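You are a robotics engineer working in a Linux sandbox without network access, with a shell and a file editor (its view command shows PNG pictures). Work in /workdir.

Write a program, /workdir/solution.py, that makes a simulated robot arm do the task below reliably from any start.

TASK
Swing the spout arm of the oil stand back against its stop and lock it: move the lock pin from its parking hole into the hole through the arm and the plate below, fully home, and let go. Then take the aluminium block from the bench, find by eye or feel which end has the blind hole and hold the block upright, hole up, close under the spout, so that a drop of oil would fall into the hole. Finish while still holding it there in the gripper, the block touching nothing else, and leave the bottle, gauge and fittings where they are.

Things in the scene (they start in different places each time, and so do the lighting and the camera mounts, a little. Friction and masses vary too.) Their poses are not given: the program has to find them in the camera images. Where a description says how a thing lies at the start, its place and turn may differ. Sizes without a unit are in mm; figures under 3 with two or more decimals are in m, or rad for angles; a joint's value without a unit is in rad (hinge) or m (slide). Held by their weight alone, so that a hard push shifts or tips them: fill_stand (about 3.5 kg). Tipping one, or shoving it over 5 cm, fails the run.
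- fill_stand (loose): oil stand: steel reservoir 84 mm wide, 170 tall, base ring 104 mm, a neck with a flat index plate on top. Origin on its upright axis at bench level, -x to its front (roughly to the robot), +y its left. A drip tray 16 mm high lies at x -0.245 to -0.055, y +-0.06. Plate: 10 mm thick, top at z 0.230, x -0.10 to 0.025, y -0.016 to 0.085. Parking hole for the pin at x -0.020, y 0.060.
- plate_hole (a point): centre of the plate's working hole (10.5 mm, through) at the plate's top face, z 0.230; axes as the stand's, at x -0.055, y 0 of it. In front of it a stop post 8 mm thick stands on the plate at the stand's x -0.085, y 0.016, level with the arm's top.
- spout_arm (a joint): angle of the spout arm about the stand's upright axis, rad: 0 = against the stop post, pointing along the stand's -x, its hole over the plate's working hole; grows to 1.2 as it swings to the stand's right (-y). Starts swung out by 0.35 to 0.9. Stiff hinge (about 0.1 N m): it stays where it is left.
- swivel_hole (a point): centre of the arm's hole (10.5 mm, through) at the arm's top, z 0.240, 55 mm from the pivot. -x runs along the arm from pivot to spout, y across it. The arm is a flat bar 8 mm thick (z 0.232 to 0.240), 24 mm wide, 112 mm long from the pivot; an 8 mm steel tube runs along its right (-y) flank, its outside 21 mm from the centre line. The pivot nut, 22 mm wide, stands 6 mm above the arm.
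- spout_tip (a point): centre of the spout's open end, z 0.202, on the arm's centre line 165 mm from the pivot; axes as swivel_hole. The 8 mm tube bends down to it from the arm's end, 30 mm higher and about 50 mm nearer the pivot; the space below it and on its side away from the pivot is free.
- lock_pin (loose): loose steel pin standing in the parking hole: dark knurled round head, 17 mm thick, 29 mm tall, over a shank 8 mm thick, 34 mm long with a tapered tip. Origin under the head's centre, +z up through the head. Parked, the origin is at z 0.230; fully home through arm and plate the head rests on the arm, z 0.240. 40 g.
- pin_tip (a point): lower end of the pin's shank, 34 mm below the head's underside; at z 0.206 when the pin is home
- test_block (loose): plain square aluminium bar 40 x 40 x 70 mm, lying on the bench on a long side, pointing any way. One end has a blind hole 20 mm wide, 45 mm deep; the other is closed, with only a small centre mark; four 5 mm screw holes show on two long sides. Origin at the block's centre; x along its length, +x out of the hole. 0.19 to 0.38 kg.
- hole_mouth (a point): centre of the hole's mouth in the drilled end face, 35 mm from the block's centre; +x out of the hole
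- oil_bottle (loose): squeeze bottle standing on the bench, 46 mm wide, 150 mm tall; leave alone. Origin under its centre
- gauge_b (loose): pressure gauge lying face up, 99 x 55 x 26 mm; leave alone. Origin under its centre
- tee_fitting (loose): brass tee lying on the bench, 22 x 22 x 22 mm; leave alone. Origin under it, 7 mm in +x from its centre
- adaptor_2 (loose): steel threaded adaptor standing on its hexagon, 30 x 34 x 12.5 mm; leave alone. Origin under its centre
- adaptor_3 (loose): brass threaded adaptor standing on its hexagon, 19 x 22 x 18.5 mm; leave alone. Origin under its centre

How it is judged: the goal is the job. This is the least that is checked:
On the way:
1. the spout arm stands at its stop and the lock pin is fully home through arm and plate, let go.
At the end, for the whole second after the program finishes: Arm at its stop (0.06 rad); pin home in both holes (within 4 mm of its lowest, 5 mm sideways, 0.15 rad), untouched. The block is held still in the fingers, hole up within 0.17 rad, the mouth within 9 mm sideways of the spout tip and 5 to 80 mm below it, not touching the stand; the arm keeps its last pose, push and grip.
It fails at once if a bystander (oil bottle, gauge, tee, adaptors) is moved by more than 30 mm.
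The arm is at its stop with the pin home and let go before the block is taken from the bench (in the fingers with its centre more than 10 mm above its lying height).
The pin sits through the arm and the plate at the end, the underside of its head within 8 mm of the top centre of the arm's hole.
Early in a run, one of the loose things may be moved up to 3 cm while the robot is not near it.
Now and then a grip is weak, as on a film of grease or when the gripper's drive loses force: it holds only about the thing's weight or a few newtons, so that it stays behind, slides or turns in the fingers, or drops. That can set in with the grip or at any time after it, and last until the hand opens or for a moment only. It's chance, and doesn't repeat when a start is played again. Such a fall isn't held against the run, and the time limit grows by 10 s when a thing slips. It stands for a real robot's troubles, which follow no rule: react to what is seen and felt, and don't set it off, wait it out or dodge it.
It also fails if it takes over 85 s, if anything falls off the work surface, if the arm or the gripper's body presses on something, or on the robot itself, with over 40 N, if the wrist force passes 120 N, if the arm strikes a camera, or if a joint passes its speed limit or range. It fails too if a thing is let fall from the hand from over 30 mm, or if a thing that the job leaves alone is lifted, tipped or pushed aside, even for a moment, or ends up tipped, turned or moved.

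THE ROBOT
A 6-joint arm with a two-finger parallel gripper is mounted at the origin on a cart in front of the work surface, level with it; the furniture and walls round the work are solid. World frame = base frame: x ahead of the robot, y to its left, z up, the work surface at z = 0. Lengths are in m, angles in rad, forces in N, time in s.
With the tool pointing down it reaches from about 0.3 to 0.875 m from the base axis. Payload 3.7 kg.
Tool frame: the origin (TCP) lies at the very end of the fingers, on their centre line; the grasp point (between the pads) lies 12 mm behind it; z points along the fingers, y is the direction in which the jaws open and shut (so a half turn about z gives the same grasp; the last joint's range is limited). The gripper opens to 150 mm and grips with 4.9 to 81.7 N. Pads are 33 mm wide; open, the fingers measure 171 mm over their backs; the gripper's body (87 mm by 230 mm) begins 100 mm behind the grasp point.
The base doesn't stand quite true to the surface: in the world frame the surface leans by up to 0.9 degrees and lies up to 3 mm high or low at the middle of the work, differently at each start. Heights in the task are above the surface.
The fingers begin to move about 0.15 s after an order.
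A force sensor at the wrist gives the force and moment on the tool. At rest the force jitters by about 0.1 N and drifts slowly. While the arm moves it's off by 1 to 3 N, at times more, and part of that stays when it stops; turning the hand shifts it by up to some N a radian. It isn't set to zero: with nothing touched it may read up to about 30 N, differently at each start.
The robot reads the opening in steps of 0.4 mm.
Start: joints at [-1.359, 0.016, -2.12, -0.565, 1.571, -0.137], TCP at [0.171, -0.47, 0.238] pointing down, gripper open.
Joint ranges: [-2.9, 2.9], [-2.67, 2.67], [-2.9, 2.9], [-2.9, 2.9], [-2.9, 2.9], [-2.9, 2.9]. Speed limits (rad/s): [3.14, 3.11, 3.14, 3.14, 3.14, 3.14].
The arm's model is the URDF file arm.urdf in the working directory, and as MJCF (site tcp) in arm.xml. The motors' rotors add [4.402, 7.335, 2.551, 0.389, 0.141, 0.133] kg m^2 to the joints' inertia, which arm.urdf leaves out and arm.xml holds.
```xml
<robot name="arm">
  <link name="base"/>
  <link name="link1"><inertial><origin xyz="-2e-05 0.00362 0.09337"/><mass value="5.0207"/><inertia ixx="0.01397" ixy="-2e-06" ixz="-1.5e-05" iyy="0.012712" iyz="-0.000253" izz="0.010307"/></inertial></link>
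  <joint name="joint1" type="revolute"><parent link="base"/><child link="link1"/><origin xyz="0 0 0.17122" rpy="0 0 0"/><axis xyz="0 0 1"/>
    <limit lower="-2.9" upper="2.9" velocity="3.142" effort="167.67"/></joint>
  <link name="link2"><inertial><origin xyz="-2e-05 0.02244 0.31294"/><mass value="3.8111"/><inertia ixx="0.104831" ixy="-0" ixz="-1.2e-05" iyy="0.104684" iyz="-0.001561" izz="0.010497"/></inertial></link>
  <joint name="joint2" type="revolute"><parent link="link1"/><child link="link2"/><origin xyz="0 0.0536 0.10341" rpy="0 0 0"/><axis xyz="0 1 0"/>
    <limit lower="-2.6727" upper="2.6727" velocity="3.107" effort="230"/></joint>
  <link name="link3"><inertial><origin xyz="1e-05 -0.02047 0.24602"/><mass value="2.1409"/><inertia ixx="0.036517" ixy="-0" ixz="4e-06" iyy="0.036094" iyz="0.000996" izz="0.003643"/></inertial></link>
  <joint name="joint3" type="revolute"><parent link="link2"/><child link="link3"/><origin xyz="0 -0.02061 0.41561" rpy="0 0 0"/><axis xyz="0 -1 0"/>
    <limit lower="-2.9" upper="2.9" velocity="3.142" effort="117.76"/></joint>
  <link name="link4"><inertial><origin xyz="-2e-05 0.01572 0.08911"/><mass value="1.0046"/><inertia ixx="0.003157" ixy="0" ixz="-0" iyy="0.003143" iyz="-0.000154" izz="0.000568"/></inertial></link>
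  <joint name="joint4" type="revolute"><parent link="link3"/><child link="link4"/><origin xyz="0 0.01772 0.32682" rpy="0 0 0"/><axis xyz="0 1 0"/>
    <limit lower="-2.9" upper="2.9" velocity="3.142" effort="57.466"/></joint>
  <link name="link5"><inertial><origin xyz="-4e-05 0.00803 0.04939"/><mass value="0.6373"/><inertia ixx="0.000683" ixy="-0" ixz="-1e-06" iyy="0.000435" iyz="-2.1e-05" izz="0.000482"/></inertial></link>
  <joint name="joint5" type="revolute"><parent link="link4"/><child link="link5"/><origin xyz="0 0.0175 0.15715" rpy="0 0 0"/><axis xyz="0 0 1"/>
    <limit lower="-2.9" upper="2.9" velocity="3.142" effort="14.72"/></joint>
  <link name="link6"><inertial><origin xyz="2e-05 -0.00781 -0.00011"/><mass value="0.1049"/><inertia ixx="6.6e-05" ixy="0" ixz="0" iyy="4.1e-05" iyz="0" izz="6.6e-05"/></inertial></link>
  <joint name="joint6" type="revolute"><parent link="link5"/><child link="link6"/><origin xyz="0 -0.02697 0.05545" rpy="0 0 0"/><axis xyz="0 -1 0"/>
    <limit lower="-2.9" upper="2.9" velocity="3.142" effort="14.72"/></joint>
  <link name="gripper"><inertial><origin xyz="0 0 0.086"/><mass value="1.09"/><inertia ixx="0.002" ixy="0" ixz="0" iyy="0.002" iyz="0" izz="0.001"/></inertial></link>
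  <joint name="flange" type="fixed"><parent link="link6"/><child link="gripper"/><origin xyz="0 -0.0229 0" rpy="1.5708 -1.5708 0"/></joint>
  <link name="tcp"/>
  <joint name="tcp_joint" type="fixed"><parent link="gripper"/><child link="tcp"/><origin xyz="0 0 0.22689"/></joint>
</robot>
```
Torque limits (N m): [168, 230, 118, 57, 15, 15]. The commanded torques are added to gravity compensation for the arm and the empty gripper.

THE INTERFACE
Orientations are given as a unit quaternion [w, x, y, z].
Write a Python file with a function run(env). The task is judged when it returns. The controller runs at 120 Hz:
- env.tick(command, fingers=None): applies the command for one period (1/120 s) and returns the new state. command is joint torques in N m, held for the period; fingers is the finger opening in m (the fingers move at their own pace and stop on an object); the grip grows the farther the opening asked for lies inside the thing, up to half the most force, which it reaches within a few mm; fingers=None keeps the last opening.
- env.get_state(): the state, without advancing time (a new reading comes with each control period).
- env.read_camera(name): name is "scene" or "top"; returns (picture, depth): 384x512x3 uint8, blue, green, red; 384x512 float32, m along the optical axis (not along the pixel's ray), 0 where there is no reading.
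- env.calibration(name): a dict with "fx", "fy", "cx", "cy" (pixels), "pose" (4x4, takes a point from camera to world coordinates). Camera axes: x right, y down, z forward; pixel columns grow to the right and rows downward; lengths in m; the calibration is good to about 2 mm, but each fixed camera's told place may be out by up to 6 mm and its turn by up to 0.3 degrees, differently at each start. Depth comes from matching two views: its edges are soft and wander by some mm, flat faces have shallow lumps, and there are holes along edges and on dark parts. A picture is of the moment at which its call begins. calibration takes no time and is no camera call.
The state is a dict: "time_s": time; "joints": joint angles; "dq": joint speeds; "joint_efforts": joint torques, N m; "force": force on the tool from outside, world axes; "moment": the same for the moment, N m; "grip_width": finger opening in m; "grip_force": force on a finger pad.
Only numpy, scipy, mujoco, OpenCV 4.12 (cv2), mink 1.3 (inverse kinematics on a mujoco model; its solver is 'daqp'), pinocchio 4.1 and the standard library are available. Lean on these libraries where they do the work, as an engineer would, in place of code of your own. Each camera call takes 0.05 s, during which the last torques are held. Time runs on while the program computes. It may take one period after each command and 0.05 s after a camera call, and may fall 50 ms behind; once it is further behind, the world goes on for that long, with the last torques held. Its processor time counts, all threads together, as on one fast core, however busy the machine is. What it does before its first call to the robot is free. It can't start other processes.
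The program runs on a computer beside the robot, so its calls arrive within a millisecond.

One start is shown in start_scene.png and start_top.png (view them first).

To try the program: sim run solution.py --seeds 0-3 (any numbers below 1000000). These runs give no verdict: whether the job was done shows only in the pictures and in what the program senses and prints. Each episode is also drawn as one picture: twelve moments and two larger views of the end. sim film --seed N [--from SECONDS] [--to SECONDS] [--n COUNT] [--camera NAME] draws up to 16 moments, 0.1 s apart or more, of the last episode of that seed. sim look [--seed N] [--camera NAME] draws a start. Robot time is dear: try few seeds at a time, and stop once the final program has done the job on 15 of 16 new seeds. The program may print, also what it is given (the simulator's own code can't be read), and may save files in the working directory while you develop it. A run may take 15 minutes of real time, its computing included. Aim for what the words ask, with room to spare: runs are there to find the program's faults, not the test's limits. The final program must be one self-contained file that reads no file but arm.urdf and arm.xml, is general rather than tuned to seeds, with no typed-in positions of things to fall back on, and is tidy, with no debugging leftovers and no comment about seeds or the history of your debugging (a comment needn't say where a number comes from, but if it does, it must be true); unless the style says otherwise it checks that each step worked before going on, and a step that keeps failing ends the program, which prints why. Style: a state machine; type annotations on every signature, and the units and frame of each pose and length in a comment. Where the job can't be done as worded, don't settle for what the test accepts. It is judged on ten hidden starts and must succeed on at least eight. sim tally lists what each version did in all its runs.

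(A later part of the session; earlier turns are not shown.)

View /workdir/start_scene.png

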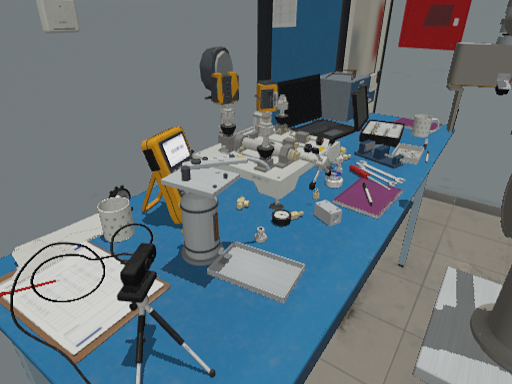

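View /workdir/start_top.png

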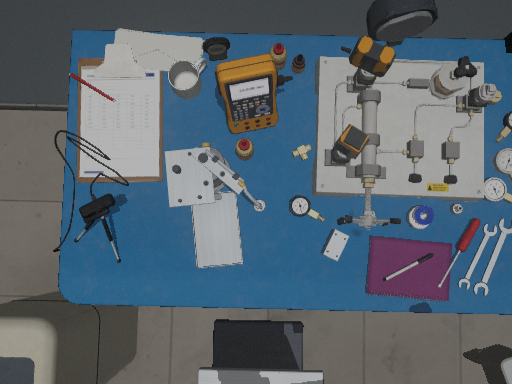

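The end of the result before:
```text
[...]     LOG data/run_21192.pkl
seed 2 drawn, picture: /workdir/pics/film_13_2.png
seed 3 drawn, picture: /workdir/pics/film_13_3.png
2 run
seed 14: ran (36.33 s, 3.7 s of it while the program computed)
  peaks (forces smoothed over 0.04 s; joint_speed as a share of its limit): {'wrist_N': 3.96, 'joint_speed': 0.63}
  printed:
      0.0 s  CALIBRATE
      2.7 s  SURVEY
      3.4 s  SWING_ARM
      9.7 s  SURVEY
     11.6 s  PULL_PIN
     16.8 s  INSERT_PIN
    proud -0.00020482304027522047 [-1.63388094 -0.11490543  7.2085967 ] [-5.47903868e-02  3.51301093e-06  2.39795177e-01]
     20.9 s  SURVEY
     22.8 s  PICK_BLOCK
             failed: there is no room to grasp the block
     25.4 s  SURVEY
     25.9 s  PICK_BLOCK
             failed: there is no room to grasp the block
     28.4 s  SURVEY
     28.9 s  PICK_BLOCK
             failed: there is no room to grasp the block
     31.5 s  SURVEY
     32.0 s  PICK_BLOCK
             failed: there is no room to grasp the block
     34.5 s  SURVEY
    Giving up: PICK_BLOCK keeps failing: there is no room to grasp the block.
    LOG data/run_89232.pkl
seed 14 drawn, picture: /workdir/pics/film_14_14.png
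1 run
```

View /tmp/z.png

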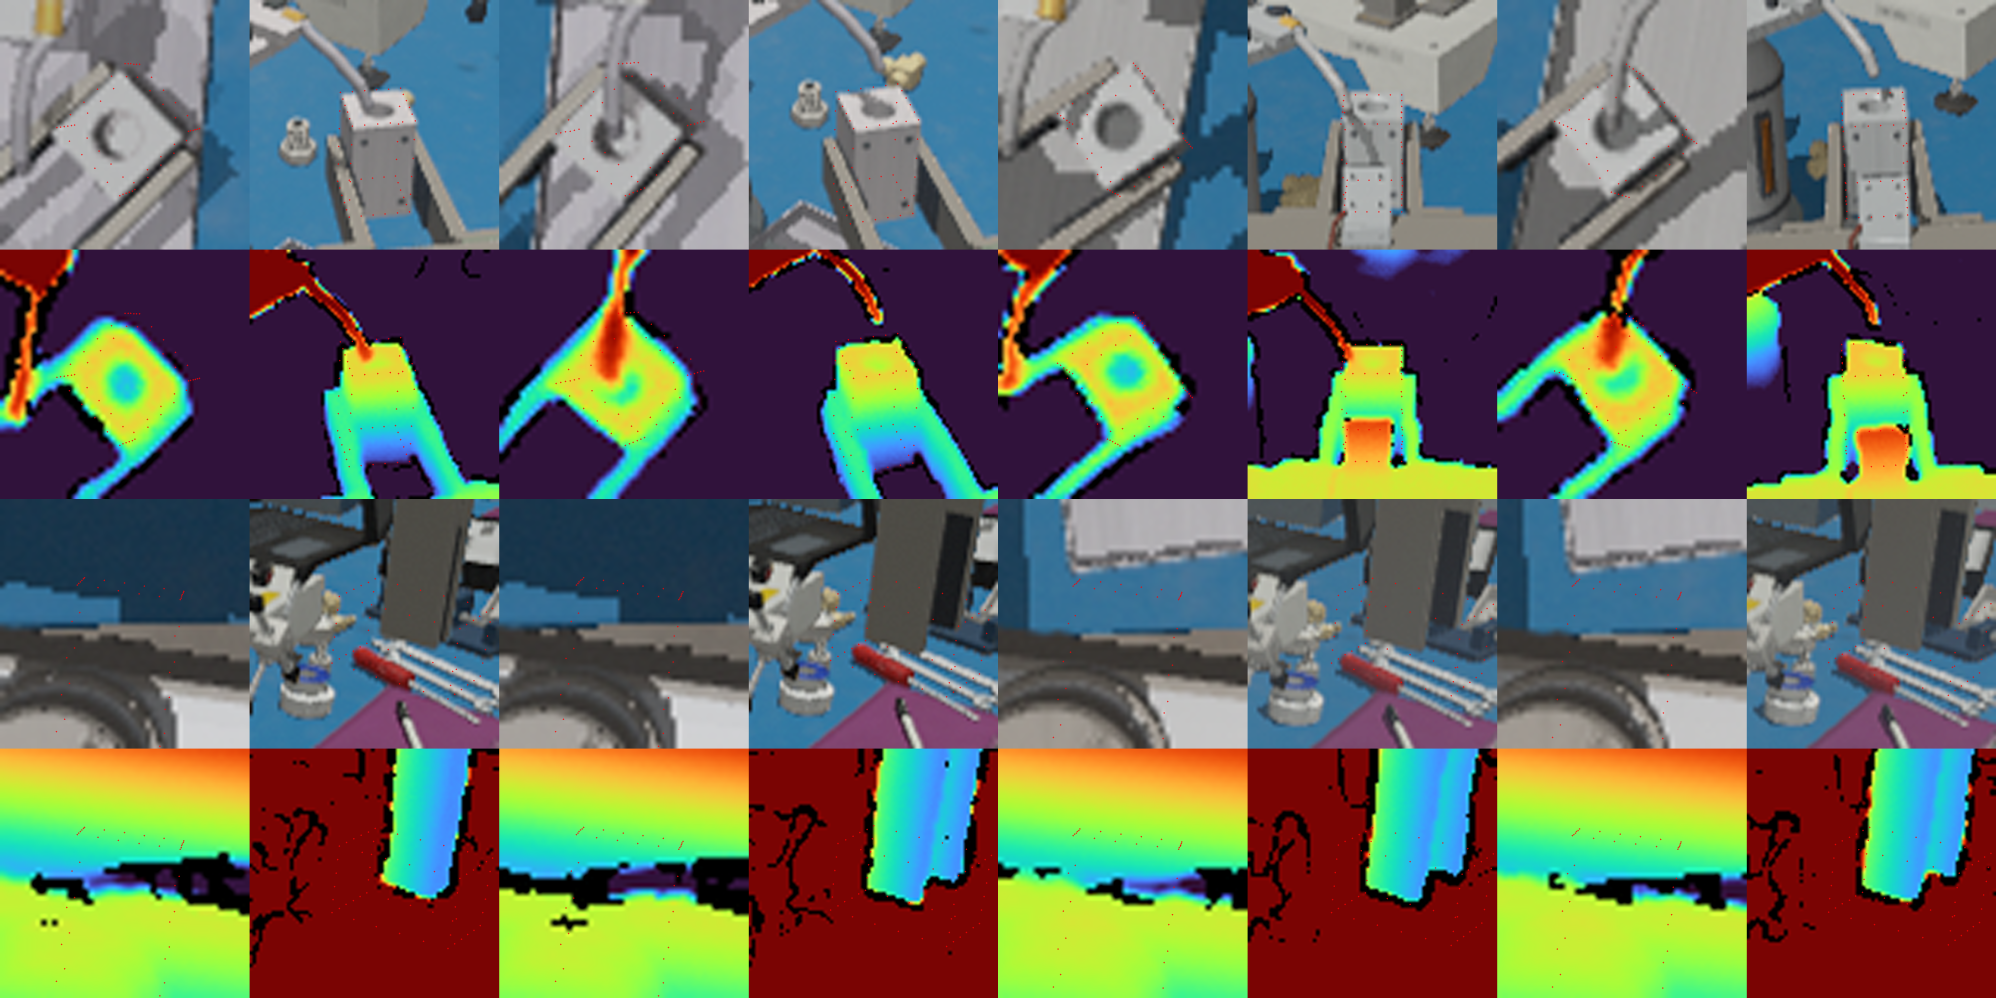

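```bash
cd /workdir; python dev/pl.py 3 14 33; cat > dev/rp.py <<'E'
import sys,pickle,time; sys.path.insert(0,'.'); sys.path.insert(0,'dev')
from solution import *
from t2 import Env,trial
np.set_printoptions(suppress=True,precision=3,linewidth=200)
def replay(s,k=-1):
    R=pickle.load(open(f'data/r{s}.pkl','rb')); V=[v for v in R['views'] if v['state']=='survey']; V=list(zip(V[::2],V[1::2]))[k]; V={v['name']:v for v in V}
    j=Job(Env()); j.n=0
    def wait(s=PERIOD): j.n+=1
    j.robot.wait=j.robot.breathe=wait; j.robot.view=lambda n,k:View(V[n]['cal'],[(V[n]['im'],V[n]['z'])]); j.corrections=dict(V['top']['corr'])
    j.robot.joints=j.lookout; j.robot.state['joints']=V['top']['q']; j.look(); return j
def withblock(s,k=-1):
    j=replay(s,k); b=point_to_hole(j.scene,find_block(j.top,j.scene,j.bench)); j.map_obstacles(Box(shift(0.004*Z)@b,BLOCK_HALF,.008)); return j,b
def parts(j,q,op,load):
    T=j.kinematics.tool(q); P=j.planner; w=j.kinematics.link('link4')[:3,3]
    half = np.array([PAD_HALF_WIDTH, FINGER_THICKNESS / 2, FINGER_LENGTH / 2]); F=[Box(shift((0, s * (op / 2 + half[1]), -half[2])), half) for s in (-1, 1)]
    return (1e3*np.array([P.box_clearance(j.kinematics.link(n),b) for n,b in ARM_PARTS]+[P.box_clearance(T,x,.012) for x in (*HAND_PARTS,*F,load)])).round(), round(np.hypot(*w[:2]),3)
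E
cat > /tmp/d.py <<'E'
import sys; sys.path.insert(0,'dev')
from rp import *
j,b=withblock(3); trial(j,b,3); g,_=j.choose_grasp(b); q=j.planner.hold(j.block,j.under_spout()); print(g.ready,q,j.block.pose,parts(j,g.ready,.04,j.block))
for s in np.linspace(0,1,11): print(parts(j,g.ready+s*(q+BESIDE_SPOUT-g.ready),.04,j.block))
j,b=withblock(14); print(b,j.stand[:3,3],j.under_spout()[:3,3])
for g,B in islice(j.planner.grasps(b,BLOCK_HALF),0,40,13):
    print(g.ready,B.pose[:3,0])
    for q in j.planner.uprights(apply(B.pose,MOUTH),B.pose[:3,0],j.under_spout()): print('   ',q,parts(j,q,.04,B))
print(len(list(j.planner.grasps(b@turn(np.pi/2*Z),BLOCK_HALF[[1,0,2]]))))
E
python /tmp/d.py
```

View /tmp/p.png

```text
3 LAY_BLOCK dip 0.20 along 0.017 open 0.052 clr 0.004 j6 1.0 [-0.421  0.275 -2.458 -1.036  1.721 -2.272] minx 0.42 maxz 0.08 133 7 1.31 0.03
[-0.193  0.643 -2.451 -1.64   1.408  1.   ] None [[-0.981 -0.     0.194  0.017]
 [ 0.     1.     0.     0.   ]
 [-0.194  0.    -0.981  0.001]
 [ 0.     0.     0.     1.   ]] (array([25., 25., 25., 25., 25., 25., 25., 25., 25., 18.]), np.float64(0.27))
Traceback (most recent call last):
  File "/tmp/d.py", line 4, in <module>
    for s in np.linspace(0,1,11): print(parts(j,g.ready+s*(q+BESIDE_SPOUT-g.ready),.04,j.block))
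                                                           ~^~~~~~~~~~~~~
TypeError: unsupported operand type(s) for +: 'NoneType' and 'float'
```

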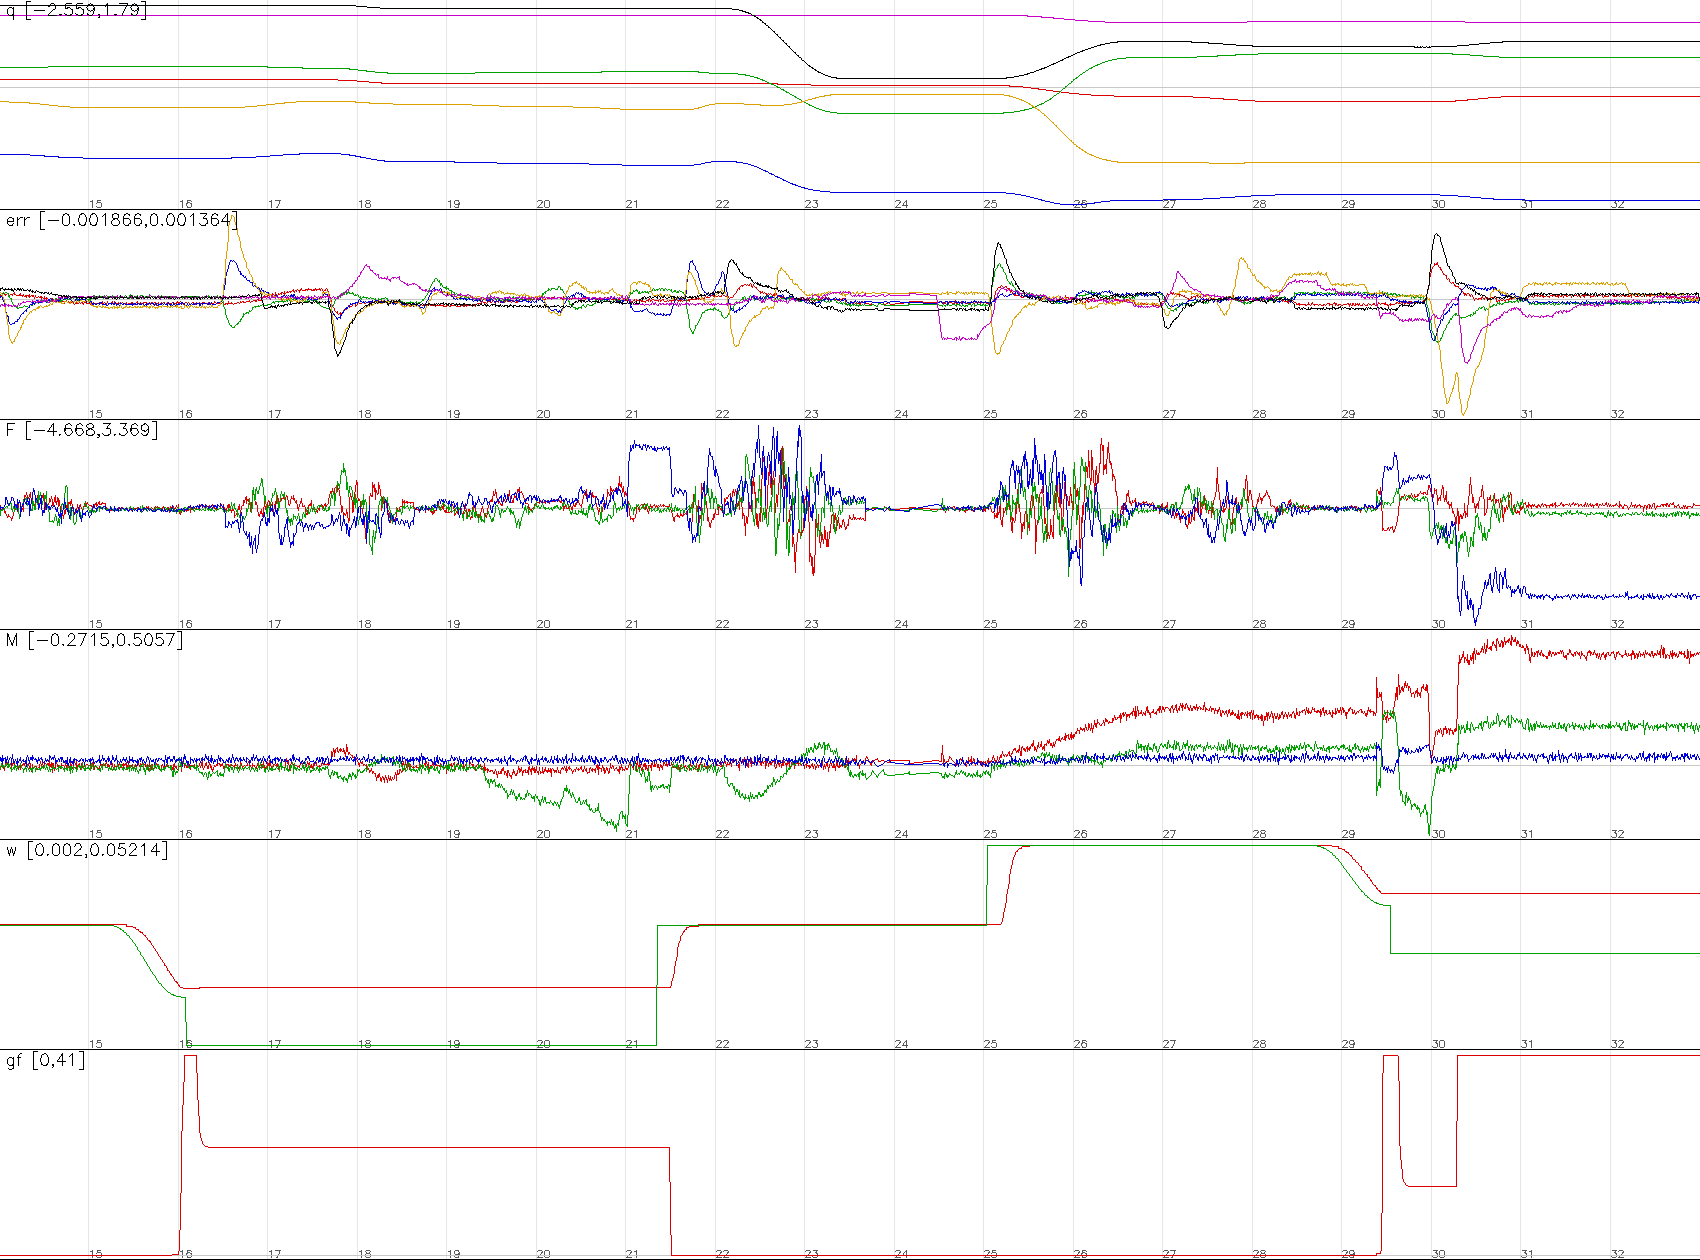

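```bash
cd /workdir; cat > /tmp/d.py <<'E'
import sys; sys.path.insert(0,'dev')
from rp import *
for s in (3,14):
  j,b=withblock(s); print(b,j.stand[:3,3],j.under_spout()[:3,3],centre_mark(j.scene,b@shift(MOUTH)),centre_mark(j.scene,b@shift(-MOUTH)))
  o=into(b,j.planner.obstacles.data); print((1e3*o[box_distance(o,BLOCK_HALF)<.02]).round()[:40].T)
  G=list(j.planner.grasps(b,BLOCK_HALF)); print(len(G))
  for g,B in G[:1]:
    print(g.ready,B.pose[:3,0],parts(j,j.kinematics.reach(g.tool),g.opening,B))
    for q in j.planner.uprights(apply(B.pose,MOUTH),B.pose[:3,0],j.under_spout()): print('   ',q,parts(j,q,.04,B))
  print('ends',len(list(j.planner.grasps(b@turn(np.pi/2*Z),BLOCK_HALF[[1,0,2]]))))
  for a in (0,np.pi/2):
   for lean in (-.6,-.3,0,.3,.6):
    T=b@turn(a*Z)@turn(np.pi*X)@turn(lean*Y)@shift(.007*Z); q=j.kinematics.reach(T)
    if q is None: T=T@turn(np.pi*Z); q=j.kinematics.reach(T)
    if q is not None: print(a,lean,q,parts(j,q,.082 if a else .052,Box(np.linalg.inv(T)@b,BLOCK_HALF)))
E
python /tmp/d.py
```

View /workdir/pics/film_14_14.png

```text
[[-0.361 -0.933 -0.013  0.537]
 [ 0.933 -0.361  0.    -0.161]
 [-0.005 -0.012  1.     0.017]
 [ 0.     0.     0.     1.   ]] [ 0.698  0.118 -0.001] [0.531 0.116 0.177] 0.026609301567077637 0.000741422176361084
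[[ 23. -54. -50. -45. -16. -12. -14. -54. -50. -45. -36. -46. -54. -50. -45. -46. -42. -50. -45. -35. -35. -30. -26.]
 [-39.  23.  21.  20.  25.  23.  18.  23.  21.  20.  16.  31.  23.  21.  20.  31.  29.  21.  20.  32.  32.  30.  28.]
 [ -8.  11.  18.  25.  36.  33.  33.  -1.   6.  13.  37.  -7. -13.  -6.   1. -19. -11. -18. -11.  -7. -19. -12. -12.]]
1
[-0.193  0.643 -2.451 -1.64   1.408  1.   ] [-0.981  0.    -0.194] (array([25., 25., 25., 25., 24., 25., 25.,  4., 19.,  8.]), np.float64(0.306))
    [ 0.59   0.592 -2.189 -0.715  0.222 -1.066] (array([-6., -5.,  4., -4., 25., 25., 25., 24., 14.,  3.]), np.float64(0.351))
    [ 0.582  0.555 -1.945 -0.127  0.283 -0.748] (array([ 23., -30., -32., -15.,  25.,  25.,  25.,  22.,  15.,   3.]), np.float64(0.418))
    [ 0.436  0.417 -1.965  1.029 -0.82   0.186] (array([-19.,  16.,  25.,  25.,  25.,  25.,  25.,  25.,   8.,   3.]), np.float64(0.397))
    [ 0.398  0.382 -2.019  0.988 -0.916  0.152] (array([-2., 23., 25., 24., 25., 25., 25., 25.,  8.,  3.]), np.float64(0.379))
    [ 0.323  0.333 -2.095  0.934 -1.09   0.103] (array([25., 25., 25., 25., 25., 25., 25., 25.,  7.,  3.]), np.float64(0.353))
    [ 0.593  0.712 -2.304 -1.197  0.201 -1.318] (array([-10.,  25.,  25.,   8.,  25.,  25.,  25.,  25.,  14.,   3.]), np.float64(0.316))
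    [ 0.23   0.292 -2.157  0.896 -1.289  0.057] (array([25., 25., 25., 17., 25., 25., 25., 25.,  7.,  3.]), np.float64(0.332))
    [-0.435  0.45  -2.1   -0.093  2.83   0.66 ] (array([25., 25., 25., 25., 25., 25., 13., 25., 17.,  3.]), np.float64(0.367))
ends 0
0 -0.6 [-0.182  1.054 -2.354 -2.194  1.071 -2.21 ] (array([-24., -27., -13.,  25.,  25.,  16.,  25.,  12.,   8.,   8.]), np.float64(0.28))
0 -0.3 [-0.303  0.82  -2.336 -1.787  1.341 -2.265] (array([ 25.,  25.,  25.,  19.,  16., -12.,  25.,   6.,   9.,   8.]), np.float64(0.303))
0 0 [-0.416  0.67  -2.218 -1.328  1.576 -2.356] (array([ 25.,  25.,  25., -16.,  -6.,  -6.,  21.,   1.,   7.,   8.]), np.float64(0.344))
0 0.3 [-0.508  0.63  -2.023 -0.86   1.767 -2.472] (array([ 25.,  25.,  25., -28.,  -8., -19.,  19.,  -5.,   3.,   8.]), np.float64(0.401))
0 0.6 [-0.578  0.691 -1.765 -0.389  1.913 -2.61 ] (array([ 25.,  25.,  25., -28.,  -8., -12.,  16.,  -5.,  -3.,   8.]), np.float64(0.474))
1.5707963267948966 -0.6 [-0.656  1.093 -2.446 -2.321  2.082  2.208] (array([ 25.,  25.,  25., -10.,  -8., -10.,  25.,  -5.,  16.,   8.]), np.float64(0.248))
1.5707963267948966 -0.3 [-0.529  0.823 -2.383 -1.837  1.81   2.267] (array([ 25.,  25.,  25., -28.,  -8.,  -3.,  25.,  -5.,  19.,   8.]), np.float64(0.288))
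1.5707963267948966 0 [-0.416  0.67  -2.218 -1.328  1.576  2.357] (array([ 25.,  25.,  25., -19.,  -7.,  11.,  21.,   1.,  20.,   8.]), np.float64(0.344))
1.5707963267948966 0.3 [-0.324  0.645 -1.982 -0.835  1.385  2.47 ] (array([ 25.,  25.,  25., -18.,   0.,  -9.,   3.,  -5.,  19.,   8.]), np.float64(0.414))
1.5707963267948966 0.6 [-0.255  0.725 -1.687 -0.347  1.237  2.604] (array([  2.,  25.,  25., -27.,  -8., -17.,  -9.,  -5.,  16.,   8.]), np.float64(0.496))
[[-0.985  0.173 -0.005  0.516]
 [-0.173 -0.985  0.007 -0.117]
 [-0.004  0.008  1.     0.02 ]
 [ 0.     0.     0.     1.   ]] [ 0.583  0.08  -0.   ] [0.419 0.054 0.179] 0.03815180063247681 0.0013765692710876465
[[-43. -44. -44. -48. -49. -49. -50. -53. -53. -54. -44. -44. -48. -49. -50. -53.]
 [ 10.   5.   0.  11.   6.   1.  -4.  12.   7.   2.   5.   0.  11.   1.  -4.  12.]
 [ -3.  -3.  -2.  -7.  -1.   1.  -6.  -4.   2.   3. -15. -14. -19. -11. -18. -16.]]
0
ends 0
0 -0.6 [-0.547  1.255 -2.537 -2.703  1.95   2.513] (array([25., 25., 25., 15., 25., 25., 25., 16., 16.,  8.]), np.float64(0.204))
0 -0.3 [-0.439  0.872 -2.498 -2.055  1.738  2.549] (array([25., 25., 25., -9.,  0., 25., 25., 19., 19.,  8.]), np.float64(0.249))
0 0 [-0.351  0.636 -2.31  -1.383  1.566  2.617] (array([ 25.,  25.,  25., -28.,  -7.,  17.,  25.,  24.,  24.,   8.]), np.float64(0.315))
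0 0.3 [-0.284  0.595 -2.036 -0.796  1.435  2.704] (array([25., 25., 25., -5., -4., -4., 25., 19., 19.,  8.]), np.float64(0.396))
0 0.6 [-0.236  0.69  -1.704 -0.269  1.339  2.801] (array([ 14.,  25.,  25., -22.,  -8.,  -8.,   7.,  -1.,  16.,   8.]), np.float64(0.489))
1.5707963267948966 -0.6 [-0.57   0.617 -1.995 -0.616  1.997  0.733] (array([ 20.,  25.,  25., -28.,  -7.,  -2.,   0.,  -4.,  16.,   8.]), np.float64(0.409))
1.5707963267948966 -0.3 [-0.474  0.589 -2.181 -1.023  1.805  0.902] (array([ 25.,  25.,  25., -20.,   5.,  25.,   3.,  -4.,  19.,   8.]), np.float64(0.353))
1.5707963267948966 0 [-0.351  0.636 -2.31  -1.383  1.566  1.047] (array([25., 25., 25., 23., 15., 25., 25., -3., 24.,  8.]), np.float64(0.315))
1.5707963267948966 0.3 [-0.21   0.752 -2.381 -1.685  1.288  1.17 ] (array([25., 25., 25., 25., 25., 25., 25., -3., 19.,  8.]), np.float64(0.291))
1.5707963267948966 0.6 [-0.07   0.915 -2.392 -1.907  0.984  1.277] (array([-29.,  -2.,  25.,  -4.,  25.,  25., -26.,  -3.,  16.,   8.]), np.float64(0.28))
```

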